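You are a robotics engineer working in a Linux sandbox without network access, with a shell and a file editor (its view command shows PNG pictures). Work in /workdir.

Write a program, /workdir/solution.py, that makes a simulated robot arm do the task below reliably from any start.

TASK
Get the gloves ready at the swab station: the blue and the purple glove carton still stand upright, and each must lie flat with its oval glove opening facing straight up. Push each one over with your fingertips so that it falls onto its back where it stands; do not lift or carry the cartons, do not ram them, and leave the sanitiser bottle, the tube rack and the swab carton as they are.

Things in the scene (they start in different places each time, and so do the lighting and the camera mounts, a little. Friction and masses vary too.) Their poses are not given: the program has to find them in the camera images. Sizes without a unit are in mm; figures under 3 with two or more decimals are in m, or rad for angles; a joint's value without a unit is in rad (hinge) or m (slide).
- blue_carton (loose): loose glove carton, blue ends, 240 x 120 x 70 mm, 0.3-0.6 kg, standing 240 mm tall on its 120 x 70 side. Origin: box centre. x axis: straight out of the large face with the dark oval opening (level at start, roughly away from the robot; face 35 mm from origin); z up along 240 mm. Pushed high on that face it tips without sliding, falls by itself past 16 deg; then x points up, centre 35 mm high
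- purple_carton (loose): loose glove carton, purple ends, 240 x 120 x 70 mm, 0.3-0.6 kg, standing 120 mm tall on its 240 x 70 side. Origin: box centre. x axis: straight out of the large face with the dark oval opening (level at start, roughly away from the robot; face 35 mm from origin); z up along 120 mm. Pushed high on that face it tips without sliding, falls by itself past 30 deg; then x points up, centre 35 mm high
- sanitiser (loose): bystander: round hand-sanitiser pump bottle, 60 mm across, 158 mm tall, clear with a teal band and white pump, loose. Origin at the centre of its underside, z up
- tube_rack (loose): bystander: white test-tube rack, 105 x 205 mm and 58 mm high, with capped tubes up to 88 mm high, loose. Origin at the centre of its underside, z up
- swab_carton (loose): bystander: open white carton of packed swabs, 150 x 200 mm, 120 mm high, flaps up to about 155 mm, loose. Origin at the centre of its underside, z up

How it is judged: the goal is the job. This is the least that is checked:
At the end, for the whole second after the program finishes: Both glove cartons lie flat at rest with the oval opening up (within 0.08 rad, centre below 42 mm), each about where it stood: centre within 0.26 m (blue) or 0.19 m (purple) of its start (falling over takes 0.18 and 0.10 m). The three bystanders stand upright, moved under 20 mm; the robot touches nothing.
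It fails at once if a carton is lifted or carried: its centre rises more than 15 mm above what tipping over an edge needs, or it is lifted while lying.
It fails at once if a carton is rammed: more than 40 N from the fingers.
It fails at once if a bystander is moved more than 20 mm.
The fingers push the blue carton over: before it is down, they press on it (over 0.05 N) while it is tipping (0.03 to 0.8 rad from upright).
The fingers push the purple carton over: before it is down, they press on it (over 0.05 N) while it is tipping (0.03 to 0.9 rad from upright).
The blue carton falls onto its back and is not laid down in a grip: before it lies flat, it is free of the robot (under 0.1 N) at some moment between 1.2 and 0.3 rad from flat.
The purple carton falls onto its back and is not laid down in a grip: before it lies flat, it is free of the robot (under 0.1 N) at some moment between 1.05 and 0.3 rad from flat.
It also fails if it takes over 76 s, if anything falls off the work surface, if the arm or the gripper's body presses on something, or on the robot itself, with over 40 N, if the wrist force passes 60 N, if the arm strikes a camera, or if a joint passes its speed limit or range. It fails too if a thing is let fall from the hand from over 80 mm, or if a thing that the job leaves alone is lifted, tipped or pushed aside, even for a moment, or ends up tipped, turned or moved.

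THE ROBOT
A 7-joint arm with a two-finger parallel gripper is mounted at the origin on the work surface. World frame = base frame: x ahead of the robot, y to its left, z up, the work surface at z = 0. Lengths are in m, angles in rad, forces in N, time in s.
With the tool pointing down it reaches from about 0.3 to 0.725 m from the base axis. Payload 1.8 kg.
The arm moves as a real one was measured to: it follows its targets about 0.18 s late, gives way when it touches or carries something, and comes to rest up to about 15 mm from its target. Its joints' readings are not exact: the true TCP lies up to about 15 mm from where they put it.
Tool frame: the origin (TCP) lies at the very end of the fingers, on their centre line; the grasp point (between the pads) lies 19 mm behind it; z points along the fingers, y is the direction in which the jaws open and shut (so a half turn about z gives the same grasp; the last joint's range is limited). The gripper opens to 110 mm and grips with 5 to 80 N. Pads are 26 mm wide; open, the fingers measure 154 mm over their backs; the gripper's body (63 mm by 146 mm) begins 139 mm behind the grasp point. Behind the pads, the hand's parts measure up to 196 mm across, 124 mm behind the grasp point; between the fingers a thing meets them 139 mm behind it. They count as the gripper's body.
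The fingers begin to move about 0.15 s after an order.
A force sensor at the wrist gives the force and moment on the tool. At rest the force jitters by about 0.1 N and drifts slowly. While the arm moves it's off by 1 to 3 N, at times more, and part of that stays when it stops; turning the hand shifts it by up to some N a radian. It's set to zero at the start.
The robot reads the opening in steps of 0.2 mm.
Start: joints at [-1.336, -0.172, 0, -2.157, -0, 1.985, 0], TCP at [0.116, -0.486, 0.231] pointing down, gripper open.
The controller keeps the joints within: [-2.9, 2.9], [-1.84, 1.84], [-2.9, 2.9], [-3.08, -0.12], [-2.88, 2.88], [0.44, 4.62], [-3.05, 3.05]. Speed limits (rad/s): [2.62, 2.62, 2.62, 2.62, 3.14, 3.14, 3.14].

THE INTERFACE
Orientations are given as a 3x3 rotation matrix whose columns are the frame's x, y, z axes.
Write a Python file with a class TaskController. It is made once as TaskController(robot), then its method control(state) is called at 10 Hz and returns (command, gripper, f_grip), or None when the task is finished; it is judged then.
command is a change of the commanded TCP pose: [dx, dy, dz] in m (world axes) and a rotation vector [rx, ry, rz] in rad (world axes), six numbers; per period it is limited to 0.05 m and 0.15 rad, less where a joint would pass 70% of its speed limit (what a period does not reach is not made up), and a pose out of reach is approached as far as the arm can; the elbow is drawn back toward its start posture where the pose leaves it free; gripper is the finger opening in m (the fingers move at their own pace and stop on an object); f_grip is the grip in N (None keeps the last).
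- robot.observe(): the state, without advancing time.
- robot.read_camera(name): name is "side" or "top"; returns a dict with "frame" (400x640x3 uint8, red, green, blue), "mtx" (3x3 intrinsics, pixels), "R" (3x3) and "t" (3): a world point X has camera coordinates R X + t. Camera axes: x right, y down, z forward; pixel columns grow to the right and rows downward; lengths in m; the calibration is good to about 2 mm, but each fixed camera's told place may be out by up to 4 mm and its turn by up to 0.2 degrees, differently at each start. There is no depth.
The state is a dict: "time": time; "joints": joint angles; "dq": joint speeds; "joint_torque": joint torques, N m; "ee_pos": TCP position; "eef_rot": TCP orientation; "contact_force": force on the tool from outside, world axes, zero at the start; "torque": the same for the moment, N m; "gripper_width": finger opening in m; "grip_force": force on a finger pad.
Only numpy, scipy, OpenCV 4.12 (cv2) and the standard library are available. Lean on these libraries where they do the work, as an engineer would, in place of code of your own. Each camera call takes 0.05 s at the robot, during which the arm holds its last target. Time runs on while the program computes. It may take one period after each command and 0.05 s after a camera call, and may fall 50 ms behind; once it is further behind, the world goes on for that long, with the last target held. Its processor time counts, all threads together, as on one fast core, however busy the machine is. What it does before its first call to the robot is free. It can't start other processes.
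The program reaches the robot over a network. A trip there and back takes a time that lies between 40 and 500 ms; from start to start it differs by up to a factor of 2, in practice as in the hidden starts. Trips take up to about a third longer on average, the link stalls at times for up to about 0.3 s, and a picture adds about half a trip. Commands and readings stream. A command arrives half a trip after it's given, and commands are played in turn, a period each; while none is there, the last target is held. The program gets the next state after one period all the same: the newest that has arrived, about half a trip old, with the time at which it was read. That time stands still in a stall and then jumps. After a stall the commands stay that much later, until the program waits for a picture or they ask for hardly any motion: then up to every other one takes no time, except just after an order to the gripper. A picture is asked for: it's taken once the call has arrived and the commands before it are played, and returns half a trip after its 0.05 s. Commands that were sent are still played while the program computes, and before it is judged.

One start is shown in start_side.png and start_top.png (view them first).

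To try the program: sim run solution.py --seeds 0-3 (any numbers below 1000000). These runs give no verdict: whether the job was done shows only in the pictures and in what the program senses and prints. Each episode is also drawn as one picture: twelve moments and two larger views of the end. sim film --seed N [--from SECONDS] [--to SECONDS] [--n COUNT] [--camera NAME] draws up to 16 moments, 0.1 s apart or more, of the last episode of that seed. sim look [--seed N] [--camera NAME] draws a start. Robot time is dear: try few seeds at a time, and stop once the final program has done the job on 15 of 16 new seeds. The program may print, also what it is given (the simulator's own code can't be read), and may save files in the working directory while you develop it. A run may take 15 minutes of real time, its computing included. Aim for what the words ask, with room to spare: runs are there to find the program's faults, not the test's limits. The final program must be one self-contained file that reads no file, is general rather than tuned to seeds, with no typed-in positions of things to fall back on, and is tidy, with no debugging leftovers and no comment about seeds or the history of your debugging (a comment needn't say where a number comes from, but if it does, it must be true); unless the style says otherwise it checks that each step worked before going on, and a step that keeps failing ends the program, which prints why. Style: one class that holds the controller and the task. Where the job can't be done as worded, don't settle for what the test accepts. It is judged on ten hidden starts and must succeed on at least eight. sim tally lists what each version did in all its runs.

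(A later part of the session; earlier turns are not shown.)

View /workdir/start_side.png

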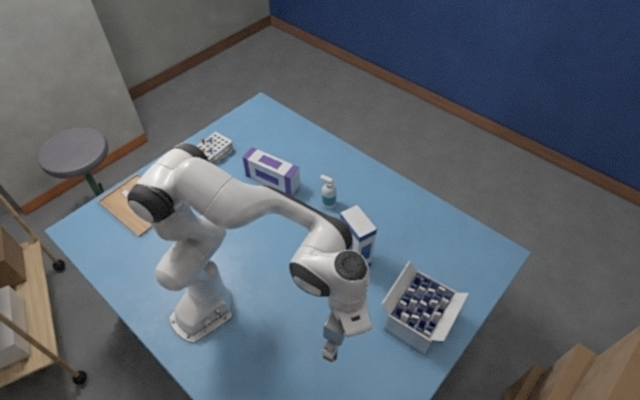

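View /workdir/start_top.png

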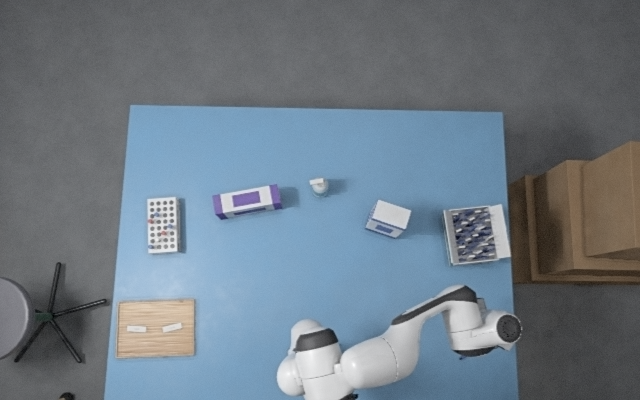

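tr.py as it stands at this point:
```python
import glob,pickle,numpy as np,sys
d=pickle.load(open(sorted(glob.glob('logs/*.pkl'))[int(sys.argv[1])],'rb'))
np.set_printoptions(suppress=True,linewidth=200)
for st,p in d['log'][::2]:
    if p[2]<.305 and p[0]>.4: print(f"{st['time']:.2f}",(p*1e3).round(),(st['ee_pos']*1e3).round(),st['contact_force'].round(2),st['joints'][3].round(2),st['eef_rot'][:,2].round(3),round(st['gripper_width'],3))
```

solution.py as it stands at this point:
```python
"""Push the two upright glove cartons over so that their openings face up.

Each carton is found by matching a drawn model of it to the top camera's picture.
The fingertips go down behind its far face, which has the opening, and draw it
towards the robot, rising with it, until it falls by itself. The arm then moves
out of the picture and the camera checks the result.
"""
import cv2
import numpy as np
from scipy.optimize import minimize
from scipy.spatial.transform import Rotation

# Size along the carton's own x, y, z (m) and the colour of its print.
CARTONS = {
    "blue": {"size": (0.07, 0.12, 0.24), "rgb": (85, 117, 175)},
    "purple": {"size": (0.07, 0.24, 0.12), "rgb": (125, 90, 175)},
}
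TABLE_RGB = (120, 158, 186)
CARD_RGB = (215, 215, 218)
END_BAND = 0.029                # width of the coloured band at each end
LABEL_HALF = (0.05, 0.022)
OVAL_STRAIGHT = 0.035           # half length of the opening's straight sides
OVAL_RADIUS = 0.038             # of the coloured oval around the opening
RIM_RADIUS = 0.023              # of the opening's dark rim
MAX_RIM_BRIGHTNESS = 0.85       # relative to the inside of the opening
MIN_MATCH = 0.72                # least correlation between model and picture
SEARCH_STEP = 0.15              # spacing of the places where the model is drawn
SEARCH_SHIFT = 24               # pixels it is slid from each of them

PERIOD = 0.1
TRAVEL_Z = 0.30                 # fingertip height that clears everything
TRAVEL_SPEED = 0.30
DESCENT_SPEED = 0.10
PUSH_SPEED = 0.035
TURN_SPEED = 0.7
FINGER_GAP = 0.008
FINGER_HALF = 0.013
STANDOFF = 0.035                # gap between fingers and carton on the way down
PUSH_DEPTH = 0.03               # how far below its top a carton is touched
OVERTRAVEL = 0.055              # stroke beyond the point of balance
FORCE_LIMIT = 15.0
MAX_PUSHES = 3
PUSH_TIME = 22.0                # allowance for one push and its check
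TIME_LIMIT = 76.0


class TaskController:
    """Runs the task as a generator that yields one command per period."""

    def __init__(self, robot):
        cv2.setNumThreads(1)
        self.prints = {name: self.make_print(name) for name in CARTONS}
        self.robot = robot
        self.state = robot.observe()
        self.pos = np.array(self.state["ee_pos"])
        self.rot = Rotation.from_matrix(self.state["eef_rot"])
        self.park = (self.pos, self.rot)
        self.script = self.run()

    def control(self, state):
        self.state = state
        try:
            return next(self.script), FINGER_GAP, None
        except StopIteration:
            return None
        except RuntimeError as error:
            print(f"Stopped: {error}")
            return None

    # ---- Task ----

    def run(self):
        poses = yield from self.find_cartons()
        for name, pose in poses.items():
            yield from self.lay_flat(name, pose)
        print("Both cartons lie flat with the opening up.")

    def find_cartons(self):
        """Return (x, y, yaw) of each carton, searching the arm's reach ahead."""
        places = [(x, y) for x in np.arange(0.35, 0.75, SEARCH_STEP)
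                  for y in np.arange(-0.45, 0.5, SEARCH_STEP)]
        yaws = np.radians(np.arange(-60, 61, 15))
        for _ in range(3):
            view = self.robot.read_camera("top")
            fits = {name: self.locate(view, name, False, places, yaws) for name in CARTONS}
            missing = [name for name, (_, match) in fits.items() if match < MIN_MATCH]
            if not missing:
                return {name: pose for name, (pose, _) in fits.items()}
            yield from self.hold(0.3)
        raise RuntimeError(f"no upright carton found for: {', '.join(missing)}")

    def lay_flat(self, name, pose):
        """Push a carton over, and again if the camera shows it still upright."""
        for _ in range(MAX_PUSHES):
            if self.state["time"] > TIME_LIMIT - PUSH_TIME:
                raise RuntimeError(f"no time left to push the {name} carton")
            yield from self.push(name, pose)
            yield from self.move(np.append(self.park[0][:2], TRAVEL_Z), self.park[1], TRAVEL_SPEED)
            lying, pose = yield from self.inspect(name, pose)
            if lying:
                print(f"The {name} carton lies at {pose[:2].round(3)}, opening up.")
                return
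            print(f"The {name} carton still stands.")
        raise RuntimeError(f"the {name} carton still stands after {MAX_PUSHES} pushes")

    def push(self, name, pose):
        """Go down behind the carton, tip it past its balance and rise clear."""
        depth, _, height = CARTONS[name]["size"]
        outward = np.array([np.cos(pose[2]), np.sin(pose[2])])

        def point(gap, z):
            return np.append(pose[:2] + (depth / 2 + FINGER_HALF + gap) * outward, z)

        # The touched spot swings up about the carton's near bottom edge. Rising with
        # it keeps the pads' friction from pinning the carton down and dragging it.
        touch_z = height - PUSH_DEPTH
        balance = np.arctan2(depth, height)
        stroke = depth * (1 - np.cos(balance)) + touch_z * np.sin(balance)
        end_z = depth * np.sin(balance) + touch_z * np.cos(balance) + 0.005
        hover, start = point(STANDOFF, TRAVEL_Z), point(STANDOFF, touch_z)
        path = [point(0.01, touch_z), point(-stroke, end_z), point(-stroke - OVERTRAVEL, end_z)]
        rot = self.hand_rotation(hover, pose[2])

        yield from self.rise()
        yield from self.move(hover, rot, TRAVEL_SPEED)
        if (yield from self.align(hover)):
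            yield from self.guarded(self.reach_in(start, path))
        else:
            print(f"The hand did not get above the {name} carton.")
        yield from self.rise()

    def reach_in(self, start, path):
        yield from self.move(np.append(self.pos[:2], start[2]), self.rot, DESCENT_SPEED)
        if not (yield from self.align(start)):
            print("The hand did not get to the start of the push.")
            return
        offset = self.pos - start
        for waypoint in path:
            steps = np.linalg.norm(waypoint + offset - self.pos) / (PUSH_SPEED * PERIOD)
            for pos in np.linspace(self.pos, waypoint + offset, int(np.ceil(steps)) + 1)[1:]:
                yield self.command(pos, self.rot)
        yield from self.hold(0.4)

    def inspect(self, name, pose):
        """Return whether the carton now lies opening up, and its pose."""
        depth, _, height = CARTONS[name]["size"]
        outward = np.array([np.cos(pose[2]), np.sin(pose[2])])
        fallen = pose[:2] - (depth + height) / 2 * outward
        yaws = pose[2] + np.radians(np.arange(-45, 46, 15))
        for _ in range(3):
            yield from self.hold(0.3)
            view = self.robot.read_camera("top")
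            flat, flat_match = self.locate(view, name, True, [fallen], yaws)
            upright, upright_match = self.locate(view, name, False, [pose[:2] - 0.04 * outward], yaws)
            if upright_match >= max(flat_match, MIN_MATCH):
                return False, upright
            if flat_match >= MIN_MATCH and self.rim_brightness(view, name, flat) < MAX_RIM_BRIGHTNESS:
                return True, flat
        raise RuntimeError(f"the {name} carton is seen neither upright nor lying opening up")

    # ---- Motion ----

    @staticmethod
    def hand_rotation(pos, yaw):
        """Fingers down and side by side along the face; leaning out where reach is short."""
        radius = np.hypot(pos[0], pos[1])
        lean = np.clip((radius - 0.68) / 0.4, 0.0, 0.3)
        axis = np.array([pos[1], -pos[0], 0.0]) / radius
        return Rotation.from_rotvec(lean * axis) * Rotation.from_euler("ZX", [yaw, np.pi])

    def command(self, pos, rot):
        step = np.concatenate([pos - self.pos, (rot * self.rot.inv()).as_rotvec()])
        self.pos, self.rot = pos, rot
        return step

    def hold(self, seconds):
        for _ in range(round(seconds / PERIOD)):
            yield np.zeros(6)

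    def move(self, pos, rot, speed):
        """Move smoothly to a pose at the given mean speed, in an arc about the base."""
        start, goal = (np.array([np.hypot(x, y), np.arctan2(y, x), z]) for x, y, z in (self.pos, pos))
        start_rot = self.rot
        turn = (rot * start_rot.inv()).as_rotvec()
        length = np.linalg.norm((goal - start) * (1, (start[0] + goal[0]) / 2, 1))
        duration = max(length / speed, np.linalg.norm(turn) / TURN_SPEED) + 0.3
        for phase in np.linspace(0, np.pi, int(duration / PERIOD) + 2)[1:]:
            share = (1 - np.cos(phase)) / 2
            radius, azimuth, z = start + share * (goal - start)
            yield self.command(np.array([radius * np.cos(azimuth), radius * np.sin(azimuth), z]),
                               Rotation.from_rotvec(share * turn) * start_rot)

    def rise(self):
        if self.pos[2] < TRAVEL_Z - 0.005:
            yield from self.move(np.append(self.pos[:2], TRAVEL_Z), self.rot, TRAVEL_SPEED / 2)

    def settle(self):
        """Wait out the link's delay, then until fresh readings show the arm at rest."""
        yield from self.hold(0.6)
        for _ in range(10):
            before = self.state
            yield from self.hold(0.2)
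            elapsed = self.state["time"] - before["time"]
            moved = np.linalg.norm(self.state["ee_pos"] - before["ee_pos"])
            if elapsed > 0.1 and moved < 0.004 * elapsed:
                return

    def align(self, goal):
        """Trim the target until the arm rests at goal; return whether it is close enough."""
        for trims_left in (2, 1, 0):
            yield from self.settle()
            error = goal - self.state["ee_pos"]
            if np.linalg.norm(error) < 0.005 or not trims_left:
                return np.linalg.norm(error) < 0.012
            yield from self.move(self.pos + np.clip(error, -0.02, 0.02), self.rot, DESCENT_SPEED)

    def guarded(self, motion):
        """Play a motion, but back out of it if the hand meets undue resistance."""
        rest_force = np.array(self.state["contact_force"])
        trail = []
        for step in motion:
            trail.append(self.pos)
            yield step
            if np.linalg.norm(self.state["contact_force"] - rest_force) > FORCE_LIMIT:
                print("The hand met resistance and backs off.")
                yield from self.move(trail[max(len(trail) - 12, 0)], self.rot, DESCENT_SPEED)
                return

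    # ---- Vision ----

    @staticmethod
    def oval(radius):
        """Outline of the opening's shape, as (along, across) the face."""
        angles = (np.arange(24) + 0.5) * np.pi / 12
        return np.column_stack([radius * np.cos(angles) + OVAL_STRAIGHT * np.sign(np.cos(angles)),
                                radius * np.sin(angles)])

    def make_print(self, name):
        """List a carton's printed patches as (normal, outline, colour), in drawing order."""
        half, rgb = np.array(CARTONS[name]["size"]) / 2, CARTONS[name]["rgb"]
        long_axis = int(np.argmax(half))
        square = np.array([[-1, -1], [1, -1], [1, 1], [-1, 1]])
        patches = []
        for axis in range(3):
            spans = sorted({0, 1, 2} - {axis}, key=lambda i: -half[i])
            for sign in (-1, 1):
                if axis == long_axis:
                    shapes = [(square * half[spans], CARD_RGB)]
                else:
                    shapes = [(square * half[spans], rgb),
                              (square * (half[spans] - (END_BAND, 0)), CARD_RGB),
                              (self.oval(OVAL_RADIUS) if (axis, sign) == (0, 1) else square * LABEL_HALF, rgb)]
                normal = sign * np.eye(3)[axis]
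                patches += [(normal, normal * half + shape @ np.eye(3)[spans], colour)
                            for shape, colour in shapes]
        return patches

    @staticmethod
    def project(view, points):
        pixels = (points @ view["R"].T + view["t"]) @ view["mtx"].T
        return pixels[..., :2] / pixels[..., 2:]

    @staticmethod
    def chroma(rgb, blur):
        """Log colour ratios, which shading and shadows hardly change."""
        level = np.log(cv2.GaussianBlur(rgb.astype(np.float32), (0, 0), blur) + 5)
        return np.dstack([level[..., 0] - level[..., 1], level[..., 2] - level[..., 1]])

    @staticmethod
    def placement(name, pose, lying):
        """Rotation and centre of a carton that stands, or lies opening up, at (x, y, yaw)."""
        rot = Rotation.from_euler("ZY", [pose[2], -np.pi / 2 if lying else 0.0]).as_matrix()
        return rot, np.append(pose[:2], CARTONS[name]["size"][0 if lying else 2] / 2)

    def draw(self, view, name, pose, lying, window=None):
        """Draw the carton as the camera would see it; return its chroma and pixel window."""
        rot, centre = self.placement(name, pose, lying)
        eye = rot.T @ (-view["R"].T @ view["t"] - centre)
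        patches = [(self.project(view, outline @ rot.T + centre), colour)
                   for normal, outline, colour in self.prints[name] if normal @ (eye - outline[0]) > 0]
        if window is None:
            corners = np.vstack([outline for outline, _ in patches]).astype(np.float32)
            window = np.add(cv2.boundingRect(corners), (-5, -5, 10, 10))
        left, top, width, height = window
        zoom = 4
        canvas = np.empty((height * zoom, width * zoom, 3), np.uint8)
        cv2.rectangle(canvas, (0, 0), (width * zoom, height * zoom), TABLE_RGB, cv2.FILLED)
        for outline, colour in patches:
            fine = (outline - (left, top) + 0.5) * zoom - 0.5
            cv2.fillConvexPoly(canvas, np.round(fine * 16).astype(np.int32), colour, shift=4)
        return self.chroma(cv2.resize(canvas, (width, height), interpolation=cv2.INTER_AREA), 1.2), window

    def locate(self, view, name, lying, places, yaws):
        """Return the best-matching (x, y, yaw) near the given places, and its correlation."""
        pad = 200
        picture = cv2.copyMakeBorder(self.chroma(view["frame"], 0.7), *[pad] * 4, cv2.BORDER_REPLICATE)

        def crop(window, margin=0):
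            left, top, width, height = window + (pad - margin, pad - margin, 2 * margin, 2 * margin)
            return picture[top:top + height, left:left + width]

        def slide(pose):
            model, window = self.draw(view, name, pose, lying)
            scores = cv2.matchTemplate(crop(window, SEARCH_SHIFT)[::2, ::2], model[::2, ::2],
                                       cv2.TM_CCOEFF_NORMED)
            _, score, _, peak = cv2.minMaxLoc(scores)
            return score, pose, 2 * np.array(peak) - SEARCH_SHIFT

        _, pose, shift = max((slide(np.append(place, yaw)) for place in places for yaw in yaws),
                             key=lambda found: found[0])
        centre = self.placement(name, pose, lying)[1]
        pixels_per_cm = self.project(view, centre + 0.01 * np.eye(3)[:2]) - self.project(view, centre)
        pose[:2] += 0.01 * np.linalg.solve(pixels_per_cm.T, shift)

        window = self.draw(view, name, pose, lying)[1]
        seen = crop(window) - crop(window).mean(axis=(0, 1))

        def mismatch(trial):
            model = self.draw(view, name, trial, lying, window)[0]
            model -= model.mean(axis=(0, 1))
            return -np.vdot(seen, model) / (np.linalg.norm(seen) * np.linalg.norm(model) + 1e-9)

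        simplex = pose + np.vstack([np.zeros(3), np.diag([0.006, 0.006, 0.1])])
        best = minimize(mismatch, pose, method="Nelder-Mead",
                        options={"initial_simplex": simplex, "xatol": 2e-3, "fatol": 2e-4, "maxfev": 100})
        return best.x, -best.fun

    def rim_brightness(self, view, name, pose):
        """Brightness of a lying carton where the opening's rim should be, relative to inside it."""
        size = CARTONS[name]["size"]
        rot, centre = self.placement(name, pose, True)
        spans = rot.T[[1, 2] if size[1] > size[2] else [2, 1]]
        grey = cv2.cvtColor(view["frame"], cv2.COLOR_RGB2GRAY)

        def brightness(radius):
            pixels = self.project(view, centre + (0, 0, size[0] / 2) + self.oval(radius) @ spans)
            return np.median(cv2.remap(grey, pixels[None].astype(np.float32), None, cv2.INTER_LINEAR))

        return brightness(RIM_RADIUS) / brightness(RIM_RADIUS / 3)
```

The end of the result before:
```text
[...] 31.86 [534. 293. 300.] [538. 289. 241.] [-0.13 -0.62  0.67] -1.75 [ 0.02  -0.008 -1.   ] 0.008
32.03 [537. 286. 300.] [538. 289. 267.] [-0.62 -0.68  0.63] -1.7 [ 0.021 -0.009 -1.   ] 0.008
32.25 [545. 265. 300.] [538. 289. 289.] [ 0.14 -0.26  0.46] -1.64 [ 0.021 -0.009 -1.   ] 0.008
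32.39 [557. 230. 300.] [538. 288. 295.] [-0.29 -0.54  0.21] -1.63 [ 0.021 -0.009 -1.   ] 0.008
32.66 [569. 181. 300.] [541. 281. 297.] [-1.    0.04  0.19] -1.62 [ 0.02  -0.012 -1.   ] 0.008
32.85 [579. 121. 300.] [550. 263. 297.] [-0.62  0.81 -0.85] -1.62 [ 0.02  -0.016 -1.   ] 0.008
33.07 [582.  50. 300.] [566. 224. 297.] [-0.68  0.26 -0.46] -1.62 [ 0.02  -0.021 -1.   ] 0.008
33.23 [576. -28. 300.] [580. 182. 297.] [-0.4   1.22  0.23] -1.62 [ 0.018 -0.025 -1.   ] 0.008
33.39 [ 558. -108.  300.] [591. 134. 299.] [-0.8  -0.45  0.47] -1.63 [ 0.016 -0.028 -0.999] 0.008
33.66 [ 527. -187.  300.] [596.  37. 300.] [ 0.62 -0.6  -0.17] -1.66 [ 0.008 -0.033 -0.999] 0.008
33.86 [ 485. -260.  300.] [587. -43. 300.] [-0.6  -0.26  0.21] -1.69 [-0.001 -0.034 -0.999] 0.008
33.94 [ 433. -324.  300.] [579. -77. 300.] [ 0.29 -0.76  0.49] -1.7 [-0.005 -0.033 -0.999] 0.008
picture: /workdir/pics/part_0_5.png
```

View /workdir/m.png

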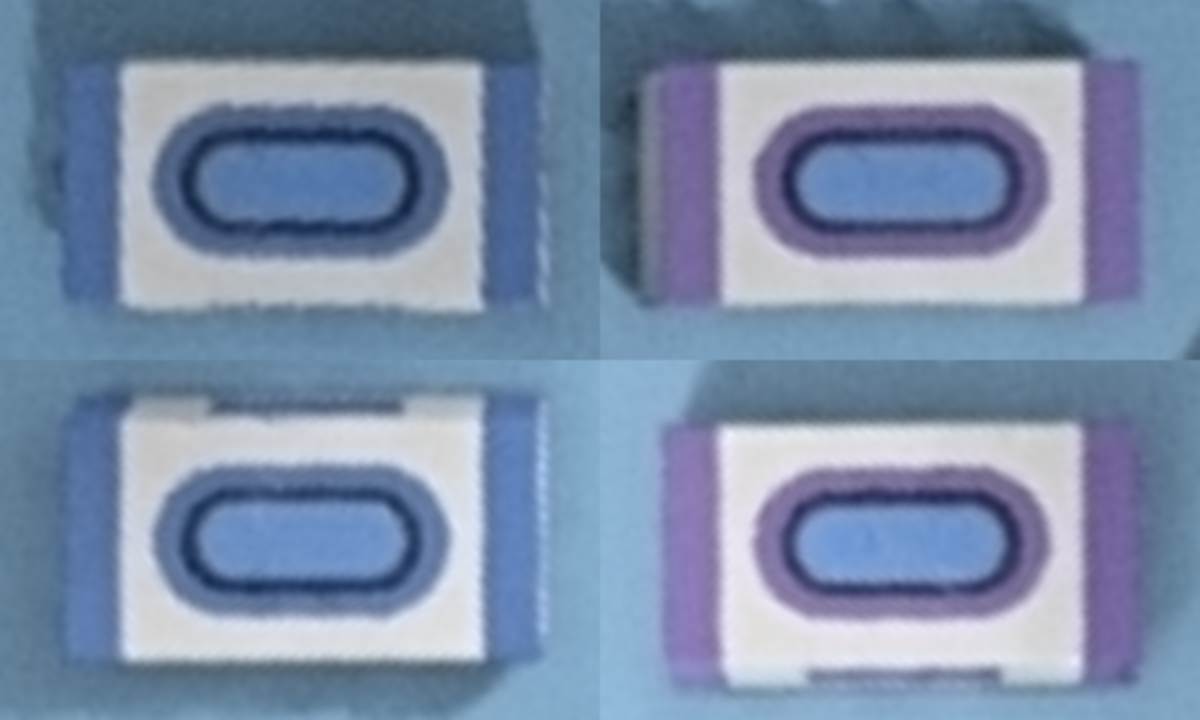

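```bash
cd /workdir; python3 - <<'E'
s=open('solution.py').read()
def rep(a,b):
    global s
    assert s.count(a)==1,a
    s=s.replace(a,b)
rep('CARD_RGB = (215, 215, 218)\n','CARD_RGB = (215, 215, 218)\nGLOVE_RGB = (105, 143, 198)\n')
rep('''                else:
                    shapes = [(square * half[spans], rgb),
                              (square * (half[spans] - (END_BAND, 0)), CARD_RGB),
                              (self.oval(OVAL_RADIUS) if (axis, sign) == (0, 1) else square * LABEL_HALF, rgb)]
''','''                else:
                    shapes = [(square * half[spans], rgb),
                              (square * (half[spans] - (END_BAND, 0)), CARD_RGB)]
                    if (axis, sign) == (0, 1):
                        shapes += [(self.oval(OVAL_RADIUS), rgb), (self.oval(RIM_RADIUS), GLOVE_RGB)]
                    else:
                        shapes += [(square * LABEL_HALF, rgb)]
''')
rep('STANDOFF = 0.035 ','STANDOFF = 0.042 ')
rep('PUSH_DEPTH = 0.03  ','PUSH_DEPTH = 0.027 ')
rep('PUSH_TIME = 22.0','PUSH_TIME = 24.0')
rep('yield from self.hold(0.6)','yield from self.hold(0.8)')
rep('TURN_SPEED = 0.7\n','TURN_SPEED = 0.7\nPARK_SWING = -0.3               # about the base from the start pose, to clear the view\n')
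rep('''        self.park = (self.pos, self.rot)
''','''        swing = Rotation.from_euler("z", PARK_SWING)
        self.park = (swing.apply(np.append(self.pos[:2], TRAVEL_Z)), swing * self.rot)
''')
rep('self.move(np.append(self.park[0][:2], TRAVEL_Z), self.park[1], TRAVEL_SPEED)','self.move(*self.park, TRAVEL_SPEED)')
open('solution.py','w').write(s)
E
cat solution.py tail.txt > dev.py; rm logs/*; sim run dev.py --seeds 8,11,12,14,15,16 || true
cat > st.py <<'E'
import glob,pickle,numpy as np,cv2,solution as S
tiles=[]
for f in sorted(glob.glob('logs/*.pkl')):
    d=pickle.load(open(f,'rb'))
    P=np.array([s['ee_pos'] for s,_ in d['log']]);F=np.array([s['contact_force'] for s,_ in d['log']])
    for name in ('blue','purple'):
        p=[r[0] for i,n,l,r in d['fits'] if n==name][0]; q=[r[0] for i,n,l,r in d['fits'] if n==name and l][-1]
        H=S.CARTONS[name]['size'][2]; u=np.array([np.cos(p[2]),np.sin(p[2])]); v=np.array([-u[1],u[0]])
        g=(P[:,:2]-p[:2])@u-.048; lat=(P[:,:2]-p[:2])@v
        m=(abs(lat)<.03)&(P[:,2]<H+.005)&(g>-.11)&(g<.06)
        fu=F[m]@u; fu-=np.median(fu[g[m]<-.08]); o=np.argsort(-g[m]); 
        prof=np.interp(np.arange(-40,100,10)/1e3,-g[m][o],np.convolve(fu[o],np.ones(3)/3,'same'))
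        print(f"{name:6s} slide {((p[:2]-q[:2])@u-(H+.07)/2)*1e3:4.0f} lat {(q[:2]-p[:2])@v*1e3:4.0f} dyaw {q[2]-p[2]:5.2f} F(gap 40..-90)",' '.join(f'{x:4.1f}' for x in prof))
    a,b=d['views'][0]['frame'],d['views'][-1]['frame']
    tiles.append(np.hstack([x[130:330,120:530,::-1] for x in (a,b,np.clip(128+2*(b.astype(int)-a),0,255).astype(np.uint8))]))
cv2.imwrite('m.png',np.vstack(tiles))
E
python3 st.py
```

View /workdir/m.png

View /workdir/pics/part_0_5.png

```text
seed 8: ran (41.1 s, 1.2 s of it while the program computed)
  peaks (forces smoothed over 0.04 s; joint_speed as a share of its limit): {'wrist_N': 1.14, 'joint_speed': 0.23}
  printed:
    t=0.0 blue upright [0.52  0.262 0.288] 0.98 
    t=0.0 purple upright [ 0.593 -0.241 -0.178] 0.961 
    t=21.6 blue lying [0.372 0.219 0.286] 0.973 0.41
    t=21.6 blue upright [0.402 0.217 0.251] 0.412 
    The blue carton lies at [0.372 0.219], opening up.
    t=39.3 purple lying [ 0.498 -0.224 -0.18 ] 0.949 0.42
    t=39.3 purple upright [ 0.505 -0.222 -0.184] 0.576 
    The purple carton lies at [ 0.498 -0.224], opening up.
    Both cartons lie flat with the opening up.
seed 11: ran (37.62 s, 1.07 s of it while the program computed)
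  peaks (forces smoothed over 0.04 s; joint_speed as a share of its limit): {'wrist_N': 3.64, 'joint_speed': 0.22}
  printed:
    t=0.0 blue upright [ 0.487  0.232 -0.495] 0.984 
    t=0.0 purple upright [ 0.49  -0.206 -0.518] 0.962 
    t=18.8 blue lying [ 0.348  0.302 -0.465] 0.964 0.38
    t=18.8 blue upright [ 0.375  0.254 -0.505] 0.313 
    The blue carton lies at [0.348 0.302], opening up.
    t=35.7 purple lying [ 0.407 -0.158 -0.522] 0.956 0.45
    t=35.7 purple upright [ 0.414 -0.162 -0.5  ] 0.61 
    The purple carton lies at [ 0.407 -0.158], opening up.
    Both cartons lie flat with the opening up.
seed 12: ran (40.76 s, 1.13 s of it while the program computed)
  peaks (forces smoothed over 0.04 s; joint_speed as a share of its limit): {'wrist_N': 1.99, 'joint_speed': 0.21}
  printed:
    t=0.0 blue upright [ 0.525 -0.248 -0.3  ] 0.892 
    t=0.0 purple upright [ 0.512  0.264 -0.543] 0.959 
    t=16.7 blue lying [ 0.379 -0.198 -0.319] 0.955 0.52
    t=16.7 blue upright [ 0.406 -0.198 -0.289] 0.437 
    The blue carton lies at [ 0.379 -0.198], opening up.
    t=38.9 purple lying [ 0.43   0.314 -0.54 ] 0.957 0.44
    t=38.9 purple upright [ 0.437  0.299 -0.503] 0.544 
    The purple carton lies at [0.43  0.314], opening up.
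    Both cartons lie flat with the opening up.
seed 14: ran (40.38 s, 0.92 s of it while the program computed)
  peaks (forces smoothed over 0.04 s; joint_speed as a share of its limit): {'wrist_N': 2.64, 'joint_speed': 0.21}
  printed:
    t=0.0 blue upright [ 0.563 -0.227  0.38 ] 0.89 
    t=0.0 purple upright [0.585 0.227 0.296] 0.934 
    t=17.8 blue lying [ 0.416 -0.281  0.359] 0.944 0.49
    t=17.8 blue upright [ 0.445 -0.248  0.362] 0.341 
    The blue carton lies at [ 0.416 -0.281], opening up.
    t=38.4 purple lying [0.493 0.198 0.306] 0.94 0.48
    t=38.4 purple upright [0.499 0.198 0.302] 0.606 
    The purple carton lies at [0.493 0.198], opening up.
    Both cartons lie flat with the opening up.
seed 15: ran (39.7 s, 0.82 s of it while the program computed)
  peaks (forces smoothed over 0.04 s; joint_speed as a share of its limit): {'wrist_N': 2.9, 'joint_speed': 0.23}
  printed:
    t=0.0 blue upright [ 0.567  0.256 -0.464] 0.965 
    t=0.0 purple upright [ 0.552 -0.252 -0.208] 0.887 
    t=20.6 blue lying [ 0.429  0.324 -0.456] 0.973 0.55
    t=20.6 blue upright [ 0.45   0.278 -0.501] 0.282 
    The blue carton lies at [0.429 0.324], opening up.
    t=37.7 purple lying [ 0.458 -0.231 -0.213] 0.92 0.64
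    t=37.7 purple upright [ 0.464 -0.229 -0.211] 0.582 
    The purple carton lies at [ 0.458 -0.231], opening up.
    Both cartons lie flat with the opening up.
seed 16: ran (38.59 s, 0.89 s of it while the program computed)
  peaks (forces smoothed over 0.04 s; joint_speed as a share of its limit): {'wrist_N': 2.62, 'joint_speed': 0.21}
  printed:
    t=0.0 blue upright [ 0.557 -0.271 -0.157] 0.919 
    t=0.0 purple upright [0.551 0.223 0.498] 0.963 
    t=16.7 blue lying [ 0.403 -0.245 -0.148] 0.948 0.55
    t=16.7 blue upright [ 0.429 -0.238 -0.157] 0.461 
    The blue carton lies at [ 0.403 -0.245], opening up.
    t=36.5 purple lying [0.465 0.177 0.489] 0.951 0.49
    t=36.5 purple upright [0.472 0.18  0.497] 0.62 
    The purple carton lies at [0.465 0.177], opening up.
    Both cartons lie flat with the opening up.
seed 8 drawn, picture: /workdir/pics/film_16_8.png
seed 11 drawn, picture: /workdir/pics/film_16_11.png
seed 12 drawn, picture: /workdir/pics/film_16_12.png
seed 14 drawn, picture: /workdir/pics/film_16_14.png
seed 15 drawn, picture: /workdir/pics/film_16_15.png
seed 16 drawn, picture: /workdir/pics/film_16_16.png
6 run
Traceback (most recent call last):
  File "/workdir/st.py", line 11, in <module>
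    fu=F[m]@u; fu-=np.median(fu[g[m]<-.08]); o=np.argsort(-g[m]);
       ~~~~^~
ValueError: matmul: Input operand 1 has a mismatch in its core dimension 0, with gufunc signature (n?,k),(k,m?)->(n?,m?) (size 2 is different from 3)
```

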